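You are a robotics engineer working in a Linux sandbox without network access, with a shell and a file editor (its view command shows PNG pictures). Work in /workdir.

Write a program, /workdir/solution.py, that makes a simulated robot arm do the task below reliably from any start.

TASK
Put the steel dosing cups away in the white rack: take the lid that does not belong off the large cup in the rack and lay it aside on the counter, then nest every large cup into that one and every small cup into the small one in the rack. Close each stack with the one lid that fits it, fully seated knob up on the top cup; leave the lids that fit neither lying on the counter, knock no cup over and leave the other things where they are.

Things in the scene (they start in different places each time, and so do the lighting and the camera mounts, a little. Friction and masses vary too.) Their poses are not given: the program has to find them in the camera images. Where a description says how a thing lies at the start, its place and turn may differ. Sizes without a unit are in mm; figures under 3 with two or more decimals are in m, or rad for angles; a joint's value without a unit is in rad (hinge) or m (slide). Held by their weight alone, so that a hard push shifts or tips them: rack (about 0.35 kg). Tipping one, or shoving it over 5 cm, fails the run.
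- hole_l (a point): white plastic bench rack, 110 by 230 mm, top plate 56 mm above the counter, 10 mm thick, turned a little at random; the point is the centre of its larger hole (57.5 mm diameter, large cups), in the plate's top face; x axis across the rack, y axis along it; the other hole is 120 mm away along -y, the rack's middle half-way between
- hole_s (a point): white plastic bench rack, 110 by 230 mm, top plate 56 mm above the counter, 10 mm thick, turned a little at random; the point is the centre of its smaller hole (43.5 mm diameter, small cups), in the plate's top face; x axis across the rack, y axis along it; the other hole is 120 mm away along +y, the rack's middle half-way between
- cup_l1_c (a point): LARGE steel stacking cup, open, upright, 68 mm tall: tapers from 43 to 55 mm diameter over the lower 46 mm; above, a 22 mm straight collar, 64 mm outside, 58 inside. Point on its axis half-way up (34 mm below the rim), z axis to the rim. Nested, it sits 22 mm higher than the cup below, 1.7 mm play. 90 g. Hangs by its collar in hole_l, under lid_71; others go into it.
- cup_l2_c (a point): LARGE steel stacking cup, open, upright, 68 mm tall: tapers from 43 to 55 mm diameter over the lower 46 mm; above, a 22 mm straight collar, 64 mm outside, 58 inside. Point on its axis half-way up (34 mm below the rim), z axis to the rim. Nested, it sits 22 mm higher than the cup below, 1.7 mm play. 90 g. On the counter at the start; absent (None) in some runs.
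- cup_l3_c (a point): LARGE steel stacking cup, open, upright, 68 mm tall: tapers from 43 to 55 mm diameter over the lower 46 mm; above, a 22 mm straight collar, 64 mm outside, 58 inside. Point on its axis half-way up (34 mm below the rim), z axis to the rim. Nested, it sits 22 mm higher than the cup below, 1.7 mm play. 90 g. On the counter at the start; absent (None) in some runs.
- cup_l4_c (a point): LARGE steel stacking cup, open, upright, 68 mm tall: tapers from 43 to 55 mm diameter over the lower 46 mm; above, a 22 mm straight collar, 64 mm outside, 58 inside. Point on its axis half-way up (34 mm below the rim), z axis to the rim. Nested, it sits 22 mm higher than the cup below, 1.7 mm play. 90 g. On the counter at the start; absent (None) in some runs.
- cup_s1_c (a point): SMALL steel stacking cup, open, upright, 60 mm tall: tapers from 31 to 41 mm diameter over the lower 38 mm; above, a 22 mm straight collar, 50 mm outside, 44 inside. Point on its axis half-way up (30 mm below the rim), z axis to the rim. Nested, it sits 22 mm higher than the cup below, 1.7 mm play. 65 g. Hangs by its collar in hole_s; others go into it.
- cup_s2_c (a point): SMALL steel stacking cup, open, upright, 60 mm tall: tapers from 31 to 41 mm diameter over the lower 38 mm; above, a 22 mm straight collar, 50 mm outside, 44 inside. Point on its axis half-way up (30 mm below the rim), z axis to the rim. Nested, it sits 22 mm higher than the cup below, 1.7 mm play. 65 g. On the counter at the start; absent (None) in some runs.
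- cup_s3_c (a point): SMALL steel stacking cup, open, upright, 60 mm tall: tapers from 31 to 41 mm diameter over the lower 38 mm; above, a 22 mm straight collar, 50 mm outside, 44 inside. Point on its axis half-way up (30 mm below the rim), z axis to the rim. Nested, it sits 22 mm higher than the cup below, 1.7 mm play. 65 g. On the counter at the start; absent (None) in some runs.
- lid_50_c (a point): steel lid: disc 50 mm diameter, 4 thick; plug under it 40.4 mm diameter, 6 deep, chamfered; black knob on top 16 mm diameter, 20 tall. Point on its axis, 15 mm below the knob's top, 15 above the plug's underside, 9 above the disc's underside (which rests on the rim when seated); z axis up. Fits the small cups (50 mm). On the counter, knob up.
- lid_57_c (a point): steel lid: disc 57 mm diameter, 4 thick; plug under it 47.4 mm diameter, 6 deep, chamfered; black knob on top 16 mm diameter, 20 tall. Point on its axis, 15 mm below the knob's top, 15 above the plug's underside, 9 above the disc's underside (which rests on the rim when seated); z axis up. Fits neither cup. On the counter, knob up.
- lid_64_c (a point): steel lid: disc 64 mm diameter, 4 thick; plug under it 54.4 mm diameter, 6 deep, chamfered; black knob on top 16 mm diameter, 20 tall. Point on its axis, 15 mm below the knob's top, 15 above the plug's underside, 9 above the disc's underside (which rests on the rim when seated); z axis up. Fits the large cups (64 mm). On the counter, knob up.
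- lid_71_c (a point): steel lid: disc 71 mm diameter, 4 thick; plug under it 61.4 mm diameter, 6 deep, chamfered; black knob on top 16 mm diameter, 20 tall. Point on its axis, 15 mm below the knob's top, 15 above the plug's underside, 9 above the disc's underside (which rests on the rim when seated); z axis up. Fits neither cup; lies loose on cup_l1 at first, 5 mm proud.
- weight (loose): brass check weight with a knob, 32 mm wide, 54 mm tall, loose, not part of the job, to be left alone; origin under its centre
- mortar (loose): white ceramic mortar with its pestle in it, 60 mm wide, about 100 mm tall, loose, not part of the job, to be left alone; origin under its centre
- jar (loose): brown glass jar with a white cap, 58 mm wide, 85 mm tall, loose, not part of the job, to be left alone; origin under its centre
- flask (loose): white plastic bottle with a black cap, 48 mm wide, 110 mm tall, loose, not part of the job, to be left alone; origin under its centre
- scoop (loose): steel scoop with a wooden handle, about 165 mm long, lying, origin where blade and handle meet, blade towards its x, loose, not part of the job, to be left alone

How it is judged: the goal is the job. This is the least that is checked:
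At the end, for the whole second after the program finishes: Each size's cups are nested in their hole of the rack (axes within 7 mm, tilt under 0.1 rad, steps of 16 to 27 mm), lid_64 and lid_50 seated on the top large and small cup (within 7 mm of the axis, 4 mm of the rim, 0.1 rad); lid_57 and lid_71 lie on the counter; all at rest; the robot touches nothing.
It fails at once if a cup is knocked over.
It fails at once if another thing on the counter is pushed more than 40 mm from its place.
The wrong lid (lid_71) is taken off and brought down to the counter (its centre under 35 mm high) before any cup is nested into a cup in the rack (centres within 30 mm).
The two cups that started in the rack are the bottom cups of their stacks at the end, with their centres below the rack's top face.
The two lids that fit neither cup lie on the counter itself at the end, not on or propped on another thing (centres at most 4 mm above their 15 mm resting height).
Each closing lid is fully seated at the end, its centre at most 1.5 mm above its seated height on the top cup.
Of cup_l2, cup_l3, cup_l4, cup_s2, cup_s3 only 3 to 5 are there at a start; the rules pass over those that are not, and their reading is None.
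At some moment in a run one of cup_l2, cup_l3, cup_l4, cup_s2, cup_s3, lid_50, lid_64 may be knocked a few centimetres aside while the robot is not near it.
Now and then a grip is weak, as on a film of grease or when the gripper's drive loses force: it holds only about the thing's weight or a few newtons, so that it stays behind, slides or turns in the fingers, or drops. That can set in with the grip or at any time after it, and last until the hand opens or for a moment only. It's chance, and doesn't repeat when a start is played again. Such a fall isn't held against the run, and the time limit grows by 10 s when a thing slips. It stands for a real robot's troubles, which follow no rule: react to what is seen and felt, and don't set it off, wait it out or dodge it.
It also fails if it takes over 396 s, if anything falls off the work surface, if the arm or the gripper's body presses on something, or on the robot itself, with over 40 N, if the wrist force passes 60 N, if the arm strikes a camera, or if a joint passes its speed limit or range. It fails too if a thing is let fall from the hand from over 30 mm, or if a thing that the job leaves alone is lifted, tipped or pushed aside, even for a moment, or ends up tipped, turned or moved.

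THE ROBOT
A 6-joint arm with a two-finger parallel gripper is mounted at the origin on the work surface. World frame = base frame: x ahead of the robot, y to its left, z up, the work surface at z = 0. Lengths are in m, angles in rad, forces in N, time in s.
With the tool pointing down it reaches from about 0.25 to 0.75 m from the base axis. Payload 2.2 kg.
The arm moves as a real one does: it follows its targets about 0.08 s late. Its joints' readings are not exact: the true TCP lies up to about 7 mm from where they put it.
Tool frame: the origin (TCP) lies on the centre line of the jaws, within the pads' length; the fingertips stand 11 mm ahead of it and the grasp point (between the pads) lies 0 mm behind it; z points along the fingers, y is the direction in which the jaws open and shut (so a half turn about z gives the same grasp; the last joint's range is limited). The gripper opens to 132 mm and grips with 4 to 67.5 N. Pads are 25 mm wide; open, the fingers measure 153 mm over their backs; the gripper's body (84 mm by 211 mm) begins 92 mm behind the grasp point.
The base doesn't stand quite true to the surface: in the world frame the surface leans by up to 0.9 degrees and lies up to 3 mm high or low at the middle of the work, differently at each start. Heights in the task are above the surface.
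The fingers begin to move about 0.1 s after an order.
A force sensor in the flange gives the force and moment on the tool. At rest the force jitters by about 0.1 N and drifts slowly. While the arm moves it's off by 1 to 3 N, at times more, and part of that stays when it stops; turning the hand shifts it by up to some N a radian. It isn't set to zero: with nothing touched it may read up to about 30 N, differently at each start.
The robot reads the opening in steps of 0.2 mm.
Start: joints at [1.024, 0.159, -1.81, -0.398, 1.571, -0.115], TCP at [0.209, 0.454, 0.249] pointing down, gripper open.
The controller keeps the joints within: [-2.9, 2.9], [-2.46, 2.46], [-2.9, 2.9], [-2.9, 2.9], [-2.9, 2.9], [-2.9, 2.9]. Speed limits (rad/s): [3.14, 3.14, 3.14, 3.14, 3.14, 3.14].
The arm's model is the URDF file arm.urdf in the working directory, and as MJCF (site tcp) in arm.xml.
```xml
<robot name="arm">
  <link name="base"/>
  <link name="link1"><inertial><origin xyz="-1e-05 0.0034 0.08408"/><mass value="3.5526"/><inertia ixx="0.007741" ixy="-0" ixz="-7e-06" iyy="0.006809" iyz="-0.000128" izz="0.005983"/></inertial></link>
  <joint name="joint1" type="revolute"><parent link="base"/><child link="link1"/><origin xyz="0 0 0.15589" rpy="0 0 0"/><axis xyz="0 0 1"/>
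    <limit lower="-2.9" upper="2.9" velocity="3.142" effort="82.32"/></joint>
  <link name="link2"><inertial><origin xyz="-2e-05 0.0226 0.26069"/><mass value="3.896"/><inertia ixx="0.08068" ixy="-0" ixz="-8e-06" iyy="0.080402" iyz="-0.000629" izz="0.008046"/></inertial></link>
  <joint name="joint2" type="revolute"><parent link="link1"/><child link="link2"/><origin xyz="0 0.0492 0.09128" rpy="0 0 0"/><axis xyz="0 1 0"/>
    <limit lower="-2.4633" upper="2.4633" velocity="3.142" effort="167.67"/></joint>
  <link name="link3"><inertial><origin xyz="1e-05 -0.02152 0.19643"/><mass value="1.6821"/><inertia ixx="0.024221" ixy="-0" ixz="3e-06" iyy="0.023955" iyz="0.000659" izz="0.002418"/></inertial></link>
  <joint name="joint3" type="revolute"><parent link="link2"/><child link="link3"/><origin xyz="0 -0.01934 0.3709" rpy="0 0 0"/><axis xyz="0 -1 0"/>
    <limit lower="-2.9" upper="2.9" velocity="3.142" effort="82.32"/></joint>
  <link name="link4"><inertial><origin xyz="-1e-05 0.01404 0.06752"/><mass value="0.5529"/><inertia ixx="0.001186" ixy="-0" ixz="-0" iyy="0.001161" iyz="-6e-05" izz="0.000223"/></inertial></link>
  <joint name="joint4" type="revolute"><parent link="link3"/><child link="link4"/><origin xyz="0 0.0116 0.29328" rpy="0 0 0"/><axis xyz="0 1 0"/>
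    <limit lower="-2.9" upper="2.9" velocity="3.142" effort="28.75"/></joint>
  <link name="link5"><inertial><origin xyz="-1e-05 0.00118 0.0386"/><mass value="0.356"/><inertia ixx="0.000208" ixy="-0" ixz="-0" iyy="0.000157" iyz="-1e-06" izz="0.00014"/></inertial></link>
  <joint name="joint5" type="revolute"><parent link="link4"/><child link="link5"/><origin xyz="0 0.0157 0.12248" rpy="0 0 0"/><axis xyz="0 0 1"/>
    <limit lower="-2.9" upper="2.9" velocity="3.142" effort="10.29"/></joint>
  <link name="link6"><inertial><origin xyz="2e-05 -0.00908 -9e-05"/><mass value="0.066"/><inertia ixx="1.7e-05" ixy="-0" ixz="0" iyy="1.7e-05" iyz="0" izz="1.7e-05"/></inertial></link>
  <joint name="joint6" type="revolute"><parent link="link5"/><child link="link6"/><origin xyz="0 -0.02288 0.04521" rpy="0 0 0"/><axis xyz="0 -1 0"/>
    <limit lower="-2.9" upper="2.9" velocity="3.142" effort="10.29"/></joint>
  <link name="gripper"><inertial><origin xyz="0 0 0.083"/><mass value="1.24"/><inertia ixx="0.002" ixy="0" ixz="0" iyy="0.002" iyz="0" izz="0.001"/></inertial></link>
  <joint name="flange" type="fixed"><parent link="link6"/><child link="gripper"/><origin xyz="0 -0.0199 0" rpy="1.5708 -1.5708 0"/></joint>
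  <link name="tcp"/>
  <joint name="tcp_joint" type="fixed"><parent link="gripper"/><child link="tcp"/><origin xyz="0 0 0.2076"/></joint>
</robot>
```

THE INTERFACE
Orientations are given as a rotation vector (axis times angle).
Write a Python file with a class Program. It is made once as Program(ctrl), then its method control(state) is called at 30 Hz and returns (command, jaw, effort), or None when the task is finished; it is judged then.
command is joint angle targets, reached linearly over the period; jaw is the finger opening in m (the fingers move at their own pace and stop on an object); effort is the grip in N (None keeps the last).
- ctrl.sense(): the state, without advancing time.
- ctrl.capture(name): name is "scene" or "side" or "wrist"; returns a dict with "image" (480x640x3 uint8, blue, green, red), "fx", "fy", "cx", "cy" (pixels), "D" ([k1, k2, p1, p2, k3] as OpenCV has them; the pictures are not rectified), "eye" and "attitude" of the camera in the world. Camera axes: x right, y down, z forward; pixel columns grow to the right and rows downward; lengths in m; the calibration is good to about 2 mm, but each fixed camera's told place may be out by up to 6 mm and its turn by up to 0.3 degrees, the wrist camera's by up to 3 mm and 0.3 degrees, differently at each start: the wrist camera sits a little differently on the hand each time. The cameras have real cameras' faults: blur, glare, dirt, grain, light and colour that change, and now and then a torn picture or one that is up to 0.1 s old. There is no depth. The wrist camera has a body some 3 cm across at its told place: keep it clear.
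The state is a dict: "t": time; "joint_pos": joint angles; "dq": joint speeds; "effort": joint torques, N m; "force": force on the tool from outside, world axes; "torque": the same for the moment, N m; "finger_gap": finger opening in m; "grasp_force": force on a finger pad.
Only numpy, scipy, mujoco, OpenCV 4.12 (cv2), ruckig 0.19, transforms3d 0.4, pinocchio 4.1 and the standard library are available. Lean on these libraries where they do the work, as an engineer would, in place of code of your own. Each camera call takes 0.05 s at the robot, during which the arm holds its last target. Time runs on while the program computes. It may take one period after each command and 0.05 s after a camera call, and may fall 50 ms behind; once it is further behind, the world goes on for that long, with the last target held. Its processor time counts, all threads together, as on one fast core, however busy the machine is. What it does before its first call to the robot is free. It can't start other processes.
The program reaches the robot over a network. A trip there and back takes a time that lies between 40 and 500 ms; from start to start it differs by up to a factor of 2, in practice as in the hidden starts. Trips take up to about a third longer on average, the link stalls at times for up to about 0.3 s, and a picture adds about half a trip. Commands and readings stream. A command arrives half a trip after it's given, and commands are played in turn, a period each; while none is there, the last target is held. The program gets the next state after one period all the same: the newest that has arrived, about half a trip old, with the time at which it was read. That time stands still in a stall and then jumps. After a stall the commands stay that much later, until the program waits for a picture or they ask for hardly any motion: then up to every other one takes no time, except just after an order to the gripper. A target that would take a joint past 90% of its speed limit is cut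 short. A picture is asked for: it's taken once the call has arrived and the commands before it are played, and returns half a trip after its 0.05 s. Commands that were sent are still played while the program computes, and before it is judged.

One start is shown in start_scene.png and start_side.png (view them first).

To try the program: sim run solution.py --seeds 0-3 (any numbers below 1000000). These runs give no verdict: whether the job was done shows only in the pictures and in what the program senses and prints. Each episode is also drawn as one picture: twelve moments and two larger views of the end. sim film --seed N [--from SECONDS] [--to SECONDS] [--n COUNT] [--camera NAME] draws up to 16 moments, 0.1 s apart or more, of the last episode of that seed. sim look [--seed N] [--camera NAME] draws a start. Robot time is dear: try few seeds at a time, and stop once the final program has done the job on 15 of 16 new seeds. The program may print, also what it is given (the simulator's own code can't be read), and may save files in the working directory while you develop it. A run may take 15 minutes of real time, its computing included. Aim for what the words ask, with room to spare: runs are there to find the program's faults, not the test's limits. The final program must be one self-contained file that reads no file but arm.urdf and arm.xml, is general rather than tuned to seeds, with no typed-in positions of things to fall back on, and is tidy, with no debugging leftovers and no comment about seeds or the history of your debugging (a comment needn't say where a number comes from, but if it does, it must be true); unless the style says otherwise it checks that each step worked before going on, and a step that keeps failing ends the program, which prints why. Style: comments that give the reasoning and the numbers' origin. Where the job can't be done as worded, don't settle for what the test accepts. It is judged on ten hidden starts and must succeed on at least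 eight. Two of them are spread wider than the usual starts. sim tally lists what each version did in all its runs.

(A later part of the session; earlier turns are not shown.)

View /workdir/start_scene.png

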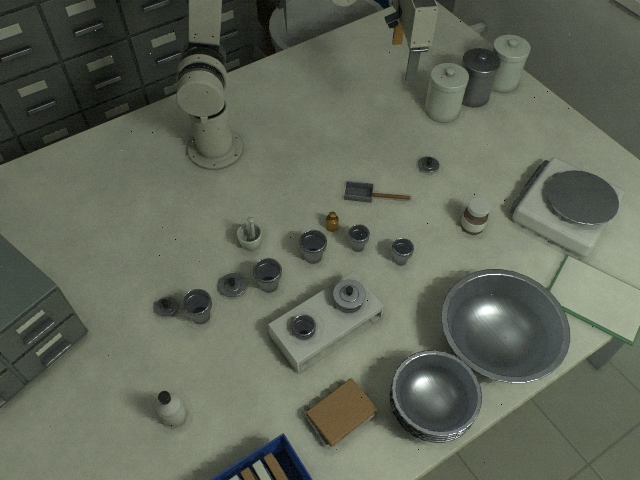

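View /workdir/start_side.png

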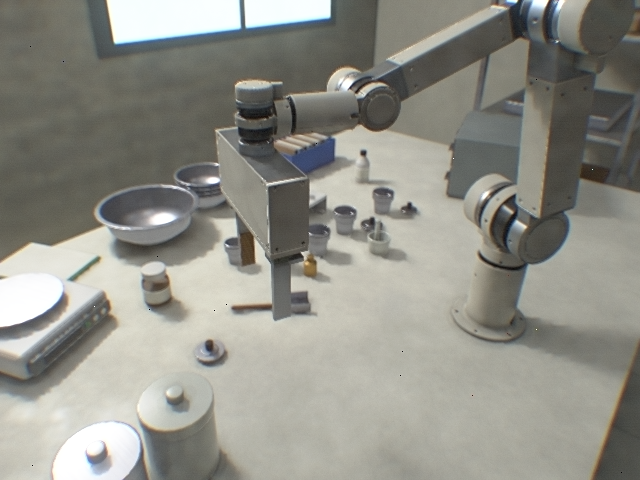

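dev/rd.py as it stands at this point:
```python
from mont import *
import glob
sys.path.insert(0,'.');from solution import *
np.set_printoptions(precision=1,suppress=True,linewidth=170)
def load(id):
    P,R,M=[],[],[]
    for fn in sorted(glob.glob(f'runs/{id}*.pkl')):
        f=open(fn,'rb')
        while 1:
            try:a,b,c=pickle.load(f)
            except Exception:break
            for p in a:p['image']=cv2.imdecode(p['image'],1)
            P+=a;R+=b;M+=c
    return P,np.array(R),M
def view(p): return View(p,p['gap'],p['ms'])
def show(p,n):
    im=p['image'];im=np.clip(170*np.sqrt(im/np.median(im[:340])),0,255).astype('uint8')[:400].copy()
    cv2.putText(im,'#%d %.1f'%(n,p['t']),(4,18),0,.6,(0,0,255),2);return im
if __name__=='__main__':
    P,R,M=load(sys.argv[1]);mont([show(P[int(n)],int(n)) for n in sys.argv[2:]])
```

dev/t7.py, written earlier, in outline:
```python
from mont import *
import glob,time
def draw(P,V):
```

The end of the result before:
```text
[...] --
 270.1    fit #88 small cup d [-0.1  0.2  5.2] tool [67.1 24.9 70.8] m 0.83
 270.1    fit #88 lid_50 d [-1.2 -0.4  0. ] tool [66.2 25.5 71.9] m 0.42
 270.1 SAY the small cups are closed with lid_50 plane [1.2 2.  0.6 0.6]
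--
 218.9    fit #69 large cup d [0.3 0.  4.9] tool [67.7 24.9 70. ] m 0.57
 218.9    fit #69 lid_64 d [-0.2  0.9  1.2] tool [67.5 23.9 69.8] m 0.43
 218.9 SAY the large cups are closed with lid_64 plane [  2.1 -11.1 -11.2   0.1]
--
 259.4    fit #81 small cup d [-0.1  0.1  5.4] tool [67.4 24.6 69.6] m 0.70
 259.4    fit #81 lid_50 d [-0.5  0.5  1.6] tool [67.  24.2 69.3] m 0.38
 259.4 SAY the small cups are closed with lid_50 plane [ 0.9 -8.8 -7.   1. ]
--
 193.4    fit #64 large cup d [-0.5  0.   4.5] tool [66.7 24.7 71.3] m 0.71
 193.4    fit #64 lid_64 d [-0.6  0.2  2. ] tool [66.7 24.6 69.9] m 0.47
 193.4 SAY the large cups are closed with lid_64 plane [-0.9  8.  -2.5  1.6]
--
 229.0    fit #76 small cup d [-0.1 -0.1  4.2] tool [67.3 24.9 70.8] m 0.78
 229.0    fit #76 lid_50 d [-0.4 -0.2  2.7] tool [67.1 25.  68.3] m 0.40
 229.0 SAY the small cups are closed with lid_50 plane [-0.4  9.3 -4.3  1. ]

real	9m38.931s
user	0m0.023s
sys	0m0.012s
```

```bash
cd /workdir; dev/w 37059 30 31; dev/w 37059 50 65; dev/w 37059 160 180; cat > dev/y.py <<'E'
from rd import *
from t7 import draw
P,R,M=load('37059')
for a,b in((57,62),(171.5,176)):
  r=R[(R[:,0]>a)&(R[:,0]<b)][::5];print(np.c_[r[:,0],r[:,1:4]*1e3,r[:,4],r[:,5:9]*1e3,r[:,9:13],(r[:,14:]-r[0,14:])])
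n=len(P);mont([show(P[i],i) for i in(19,20,n-3,n-1)]+[cv2.resize(draw(M[0],[view(p) for p in P[:16]]),(640,400))])
E
python3 -W ignore dev/y.py; sim film --seed 10 --from 173 --to 175.5 --n 4 --camera side
```

View /workdir/m.png

View /workdir/pics/film_21_10.png

```text
== 37059
  30.6  stock [('flask', 638, -390), ('jar', 654, 426), ('large cup', 354, 286), ('large cup', 558, 362), ('small cup', 578, 158), ('lid_64', 404, -308), ('large cup', 538, -302), ('weight', 382, 126), ('mortar', 358, -101), ('lid_50', 520, -476), ('lid_57', 4
  30.6 SAY on the counter: flask, jar, large cup, large cup, large cup, lid_50, lid_57, lid_64, mortar, small cup, small cup, weight plane [0. 0. 0.]
== 37059
  52.9    down to 111.1 v 5 touch 119.4 Fmax [ 3.7  0.7 11.7]
  53.5    feel_base 78.4 gap 0.9
  57.1    down to 104.4 v 25 touch None Fmax [0.7 0.9 0.7]
  60.9    sinking 7.0 gap 15.1
  62.7    down to 104.4 v 10 touch 111.9 Fmax [ 6.7  1.  20.9]
  64.8 SAY the grip on the lid_71 didn't hold plane [ 1.3  0.6 -0.1  0. ]
== 37059
 161.3    down to 88.8 v 5 touch 96.3 Fmax [ 2.2  1.1 10.3]
 161.3    lower -0.5 gap 50.7
 165.8    fit #47 small cup d [-0.6  0.5  1.5] tool [66.8 24.4 73.6] m 0.99
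 166.4    fit #48 small cup d [-0.6  0.5  1.8] tool [66.8 24.4 73.2] m 0.96
 166.4 SAY 2 small cups are stacked plane [ 1.7 -3.   5.   1.5]
 168.8  grasp small cup [712. 230.  60.] turn 0 room -5
 168.8  grasp small cup [712. 230.  60.] turn 0 room -5
 171.6    fit #50 small cup d [ 0.1 -2.   3.5] tool [67.  26.3 61.3] m 0.65
 172.2    fit #51 small cup d [-0.1 -2.   2.6] tool [66.6 26.2 62.5] m 0.72
[[ 57.  575.4 -14.7 104.4  -0.  575.2 -14.7 104.1  35.9   4.5  19.9  11.2   0.    0.    0.    0. ]
 [ 57.2 575.4 -14.7 104.4  -0.  575.3 -14.7 104.2  35.9   4.4  19.8  11.7   0.    0.    0.   -0. ]
 [ 57.4 575.4 -14.7 104.4  -0.  575.3 -14.7 104.2  35.9   4.5  19.6  11.4   0.    0.   -0.   -0. ]
 [ 57.5 575.4 -14.7 104.4  -0.  575.3 -14.7 104.1  35.9   4.6  19.8  11.5   0.   -0.    0.   -0. ]
 [ 57.7 575.4 -14.7 104.4  -0.  575.3 -14.6 104.2  33.1   4.4  19.5  11.6   0.    0.    0.   -0. ]
 [ 57.9 575.4 -14.7 104.4  -0.  575.3 -14.6 104.2  28.    4.5  19.6  11.6   0.    0.   -0.   -0. ]
 [ 58.  575.4 -14.7 104.4  -0.  575.3 -14.6 104.2  21.4   4.5  19.9  11.7   0.    0.    0.    0. ]
 [ 58.2 575.4 -14.7 104.4  -0.  575.3 -14.7 104.2  15.5   4.6  19.5  11.6  15.   -0.    0.   -0. ]
 [ 58.4 575.4 -14.7 104.4  -0.  575.3 -14.6 104.2  15.5   4.7  19.6  11.5  15.   -0.    0.    0. ]
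 [ 59.1 575.4 -14.7 107.2  -0.  575.3 -14.6 104.1  15.5   4.5  19.7  11.5  15.   -0.    0.   -0. ]
 [ 59.3 575.4 -14.7 113.   -0.  575.3 -14.6 104.2  15.5   4.6  19.3  11.7  15.   -0.    0.   -0. ]
 [ 59.5 575.4 -14.7 114.4  -0.  575.3 -14.6 104.2  15.5   4.6  19.7  11.7  15.   -0.    0.   -0. ]
 [ 59.6 575.4 -14.7 114.4  -0.  574.1 -14.5 104.3  15.5   6.7  19.4  11.1  15.   -0.1  -0.3  -0. ]
 [ 59.8 575.4 -14.7 114.4  -0.  573.4 -14.4 110.3  15.5   4.6  20.2   9.9  15.    0.   -0.    0. ]
 [ 60.  575.4 -14.7 114.4  -0.  574.8 -14.6 113.4  15.5   4.8  19.8  10.3  15.    0.   -0.   -0. ]
 [ 60.1 575.4 -14.7 114.4  -0.  574.8 -14.6 113.5  15.5   4.3  19.6  10.4  15.    0.   -0.   -0. ]
 [ 60.3 575.4 -14.7 114.4  -0.  575.2 -14.6 114.1  15.5   4.4  19.8   9.9  15.    0.   -0.   -0. ]
 [ 61.  575.4 -14.7 114.3  -0.  575.4 -14.6 114.3  15.1   4.4  19.7  10.   15.    0.   -0.   -0. ]
 [ 61.2 575.4 -14.7 113.4  -0.  575.4 -14.6 114.3  15.1   4.7  19.9   9.8  15.    0.   -0.   -0. ]
 [ 61.4 575.4 -14.7 111.7  -0.  575.4 -14.6 114.3  15.1   4.5  19.9  10.1  15.    0.   -0.   -0. ]
 [ 61.5 575.4 -14.7 110.   -0.  575.4 -14.6 114.3  15.1   4.7  19.7   9.8  15.    0.   -0.   -0. ]
 [ 61.7 575.4 -14.7 108.4  -0.  575.4 -14.6 114.3  15.1   4.5  19.7   9.9  15.    0.   -0.   -0. ]
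 [ 61.8 575.4 -14.7 106.7  -0.  575.9 -14.7 114.7  15.1   4.7  19.9  10.1  15.    0.   -0.   -0. ]]
[[171.7 640.2 232.8 125.    0.3 640.2 232.5 124.9  59.9   3.9  19.5  11.3   0.    0.    0.    0. ]
 [172.4 643.6 232.5 123.7   0.3 640.4 232.5 125.   59.9   3.9  19.8  11.7   0.    0.    0.   -0. ]
 [172.6 658.1 231.6 120.6   0.3 640.4 232.5 125.   59.9   4.1  19.5  11.4   0.   -0.    0.    0. ]
 [172.7 672.7 230.6 130.2   0.3 640.4 232.5 124.9  59.9   4.1  19.8  11.9   0.    0.   -0.   -0. ]
 [172.9 681.4 230.  152.6   0.3 642.  232.  121.3  59.9   3.4  19.2  10.9   0.   -0.    0.1  -0. ]
 [173.  689.7 229.5 175.8   0.3 651.8 231.8 120.6  59.9   3.3  20.   11.1   0.    0.    0.    0. ]
 [173.3 701.5 228.7 191.3   0.3 671.6 230.  127.1  59.9   4.1  19.1  10.5   0.    0.   -0.   -0. ]
 [173.4 710.7 228.1 194.6   0.3 679.3 229.6 143.6  59.9   4.1  19.4  10.1   0.    0.   -0.   -0. ]
 [173.6 712.  228.  194.6   0.3 687.3 229.2 166.6  59.9   3.6  19.4  10.9   0.    0.    0.   -0. ]
 [173.8 712.  228.  191.1   0.3 701.7 228.7 191.   59.9   4.6  19.3  12.7   0.    0.    0.   -0. ]
 [173.9 712.  228.  178.6   0.3 711.2 227.7 193.9  59.9   4.4  19.9  11.2   0.   -0.   -0.   -0. ]
 [174.1 712.  228.  165.3   0.3 712.  227.5 193.2  59.9   3.9  19.8  11.8   0.   -0.    0.   -0. ]
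 [174.2 712.  228.  152.    0.3 712.8 227.7 192.9  59.9   3.6  19.6  12.7   0.    0.    0.   -0. ]
 [174.4 712.  228.  138.6   0.3 712.3 227.5 177.2  59.9   3.5  19.8  10.5   0.    0.    0.   -0. ]
 [174.6 712.  228.  125.3   0.3 712.1 227.5 164.9  59.9   4.7  19.   11.7   0.    0.    0.    0. ]
 [174.8 712.  228.  112.    0.3 712.1 227.5 150.3  59.9   4.4  19.2  11.3   0.   -0.    0.   -0. ]
 [174.9 712.  228.   98.6   0.3 712.1 227.6 138.2  59.9   4.3  19.4  10.9   0.    0.    0.   -0. ]
 [175.  712.  228.   85.8   0.3 712.1 227.6 130.2  59.9   3.6  18.8  11.8   0.    0.    0.   -0. ]
 [175.2 712.  228.   80.9   0.3 712.2 227.5 115.4  59.9   4.5  19.4  11.7   0.    0.   -0.   -0. ]]
picture: /workdir/pics/part_2_10.png
```

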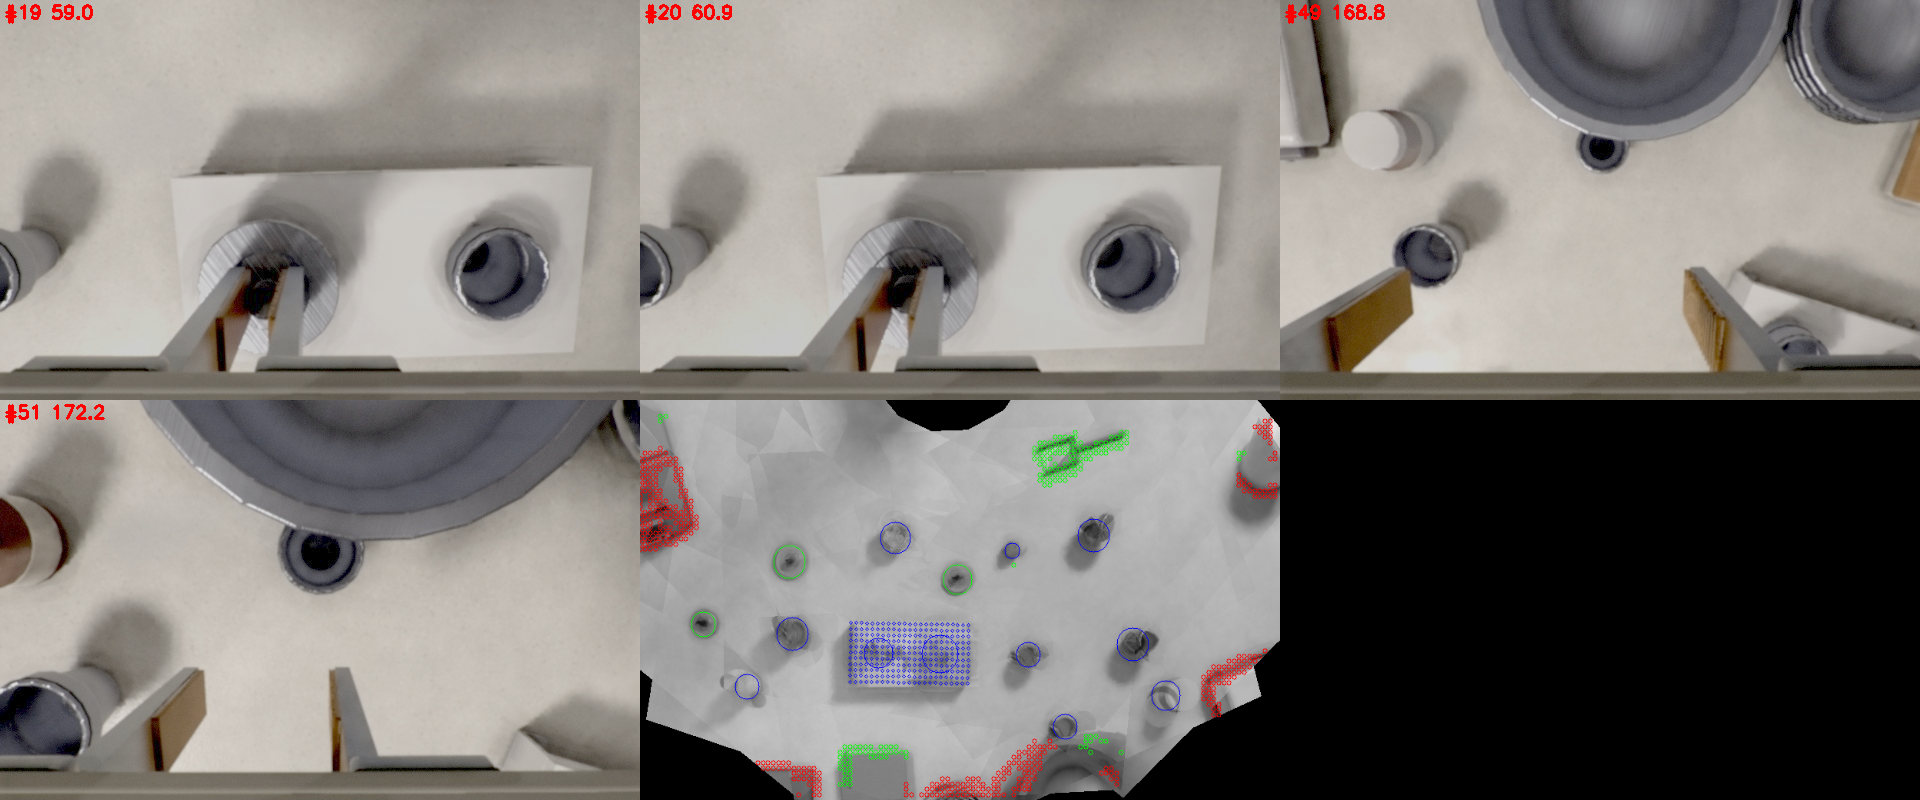

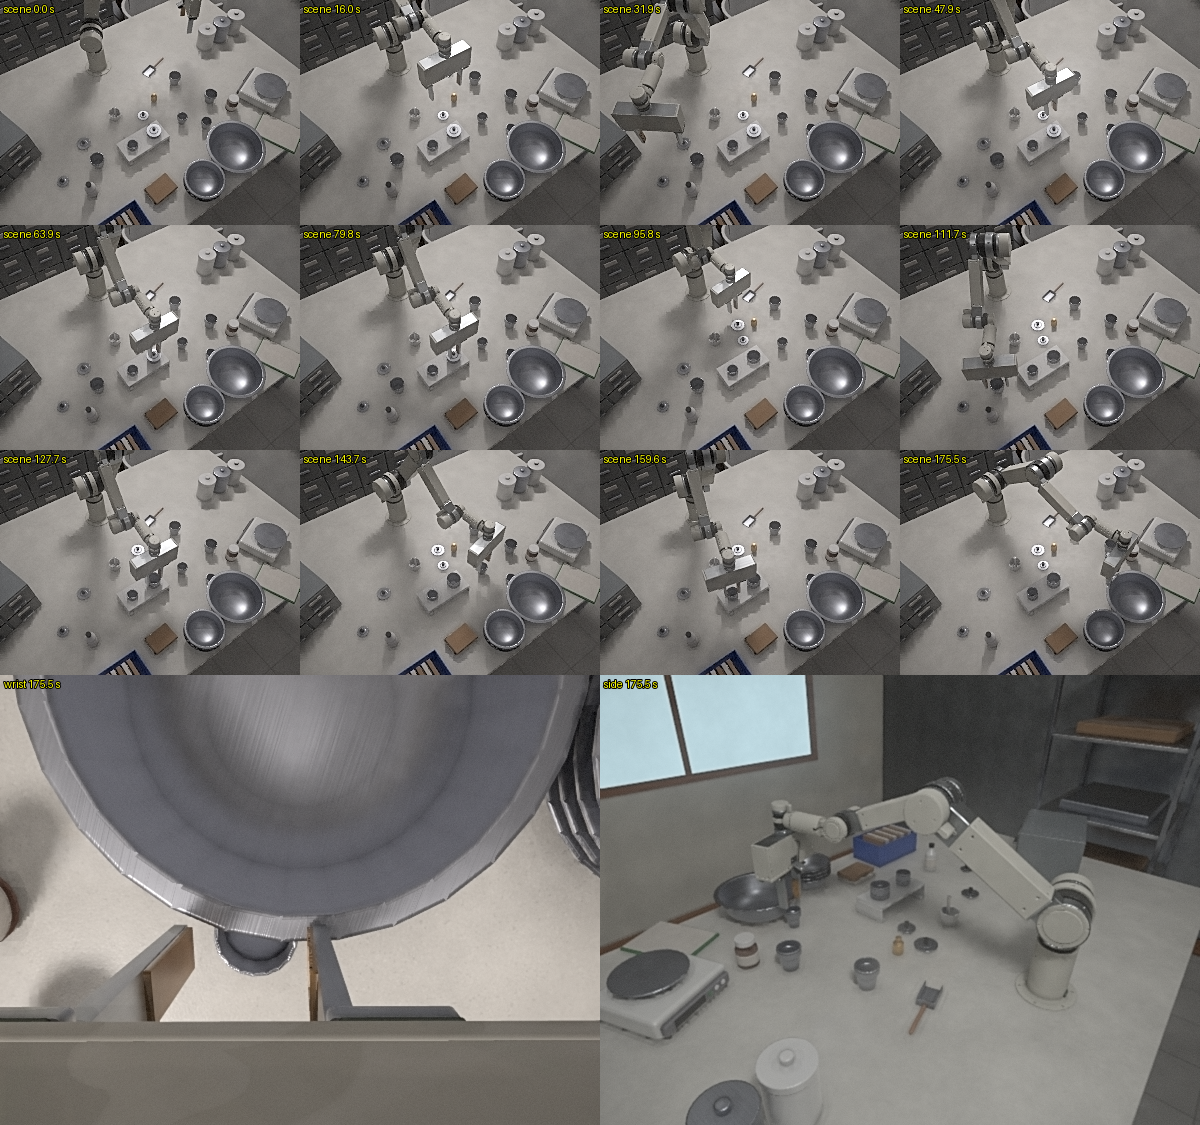

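```bash
cd /workdir; cat > dev/y.py <<'E'
from rd import *
O=[]
def sharp(v,th):
    return (abs(cv2.GaussianBlur(v.grey,(0,0),1.0)-cv2.GaussianBlur(v.grey,(0,0),2.0))>th)*v.clear
for id,ns in(('37059',(49,51,12)),('02497',(12,15,5)),('56504',(12,11,10)),('85181',(12,15,10))):
    P,R,M=load(id)
    for n in ns:
        v=view(P[n]);im=cv2.cvtColor(np.clip(v.grey*150,0,255).astype('uint8'),8);im[sharp(v,.01)>0]=(0,255,0);im[sharp(v,.03)>0]=(0,0,255);O.append(im[:370])
    V=[view(p) for p in P[:16]]
    for nm,o,sz in(('cab',(.15,-.62),(250,180)),('bowl',(.68,.1),(120,300)),('can',(.18,.5),(170,130))):
        S=[]
        for z in np.arange(0,.3,.01):
            E=[(v.from_above(cv2.GaussianBlur(sharp(v,.02),(0,0),1),np.array(o),sz,.001,z),v.from_above(v.clear,np.array(o),sz,.001,z)) for v in V]
            a=sum(e for e,c in E);b=sum(e*e for e,c in E);c=sum(c for e,c in E)
            S.append((a*a-b).sum()/((b*(c-1)).sum()+20))
        print(id,nm,(np.array(S)*100).astype(int))
mont(O)
E
python3 -W ignore dev/y.py
```

View /workdir/m.png

```text
37059 cab [35 35 33 31 29 25 24 25 26 26 26 25 26 25 18 15 15 14 27 31 36 33 39 41 19 10  0  0  0  0]
37059 bowl [21 22 26 32 37 46 53 48 40 39 27 27 18 13 15 17 16 12  8  8  6  5  2  0  0  0  0  0  6  0]
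37059 can [19 19  9 10 13 10  9  9 11 14 16 18 19 22 18 10  2  0  0  0  1  4  1  0  0  0  0  0  0  0]
02497 cab [32 36 39 40 40 36 32 27 25 28 30 30 28 25 21 19 16 11 22 41 50 54 47 41 20  3  0  0  0  0]
02497 bowl [ 8 10 13 17 23 31 36 31 45 50 24 20 16 18 20 18 16 13 12 14 11  5  0  0  0  0  0  0  0  0]
02497 can [19 13  0  0  0  0  0  0  0  0  0  0  0  0  0  0  0  0  0  0  0  0  6  0  0  0  0  0  0  0]
56504 cab [20 25 27 28 28 24 23 23 22 20 19 20 15 15 15 11 11 11 10 10 17 25 13 25 17 27  0  0  0  0]
56504 bowl [10 10 11 16 25 31 28 36 46 34 22 19 17 18 17 13  9  7  5  5  4  2  0  0  0  0  0  0  4  0]
56504 can [ 6 14 17 15 13 13 13 14 15 20 29 38 47 45 35 26 20 23 26 12 18 27  9  0  0  0  0  0  0  0]
85181 cab [44 48 46 43 40 36 31 28 29 31 32 28 27 29 28 25 23 18 27 40 44 45 37 32 17 18  1  0  0  0]
85181 bowl [14 15 18 21 24 29 32 24 32 26  8  8  3  3  6  6  8 10  8  7  5  1  0  0  0  0  0  0  0  0]
85181 can [30 15  9  6  4  1  0  0  0  0  2  3  8  5  8 10 20 18 13  1  0  0  0  0  0  0  0  0  0  0]
```

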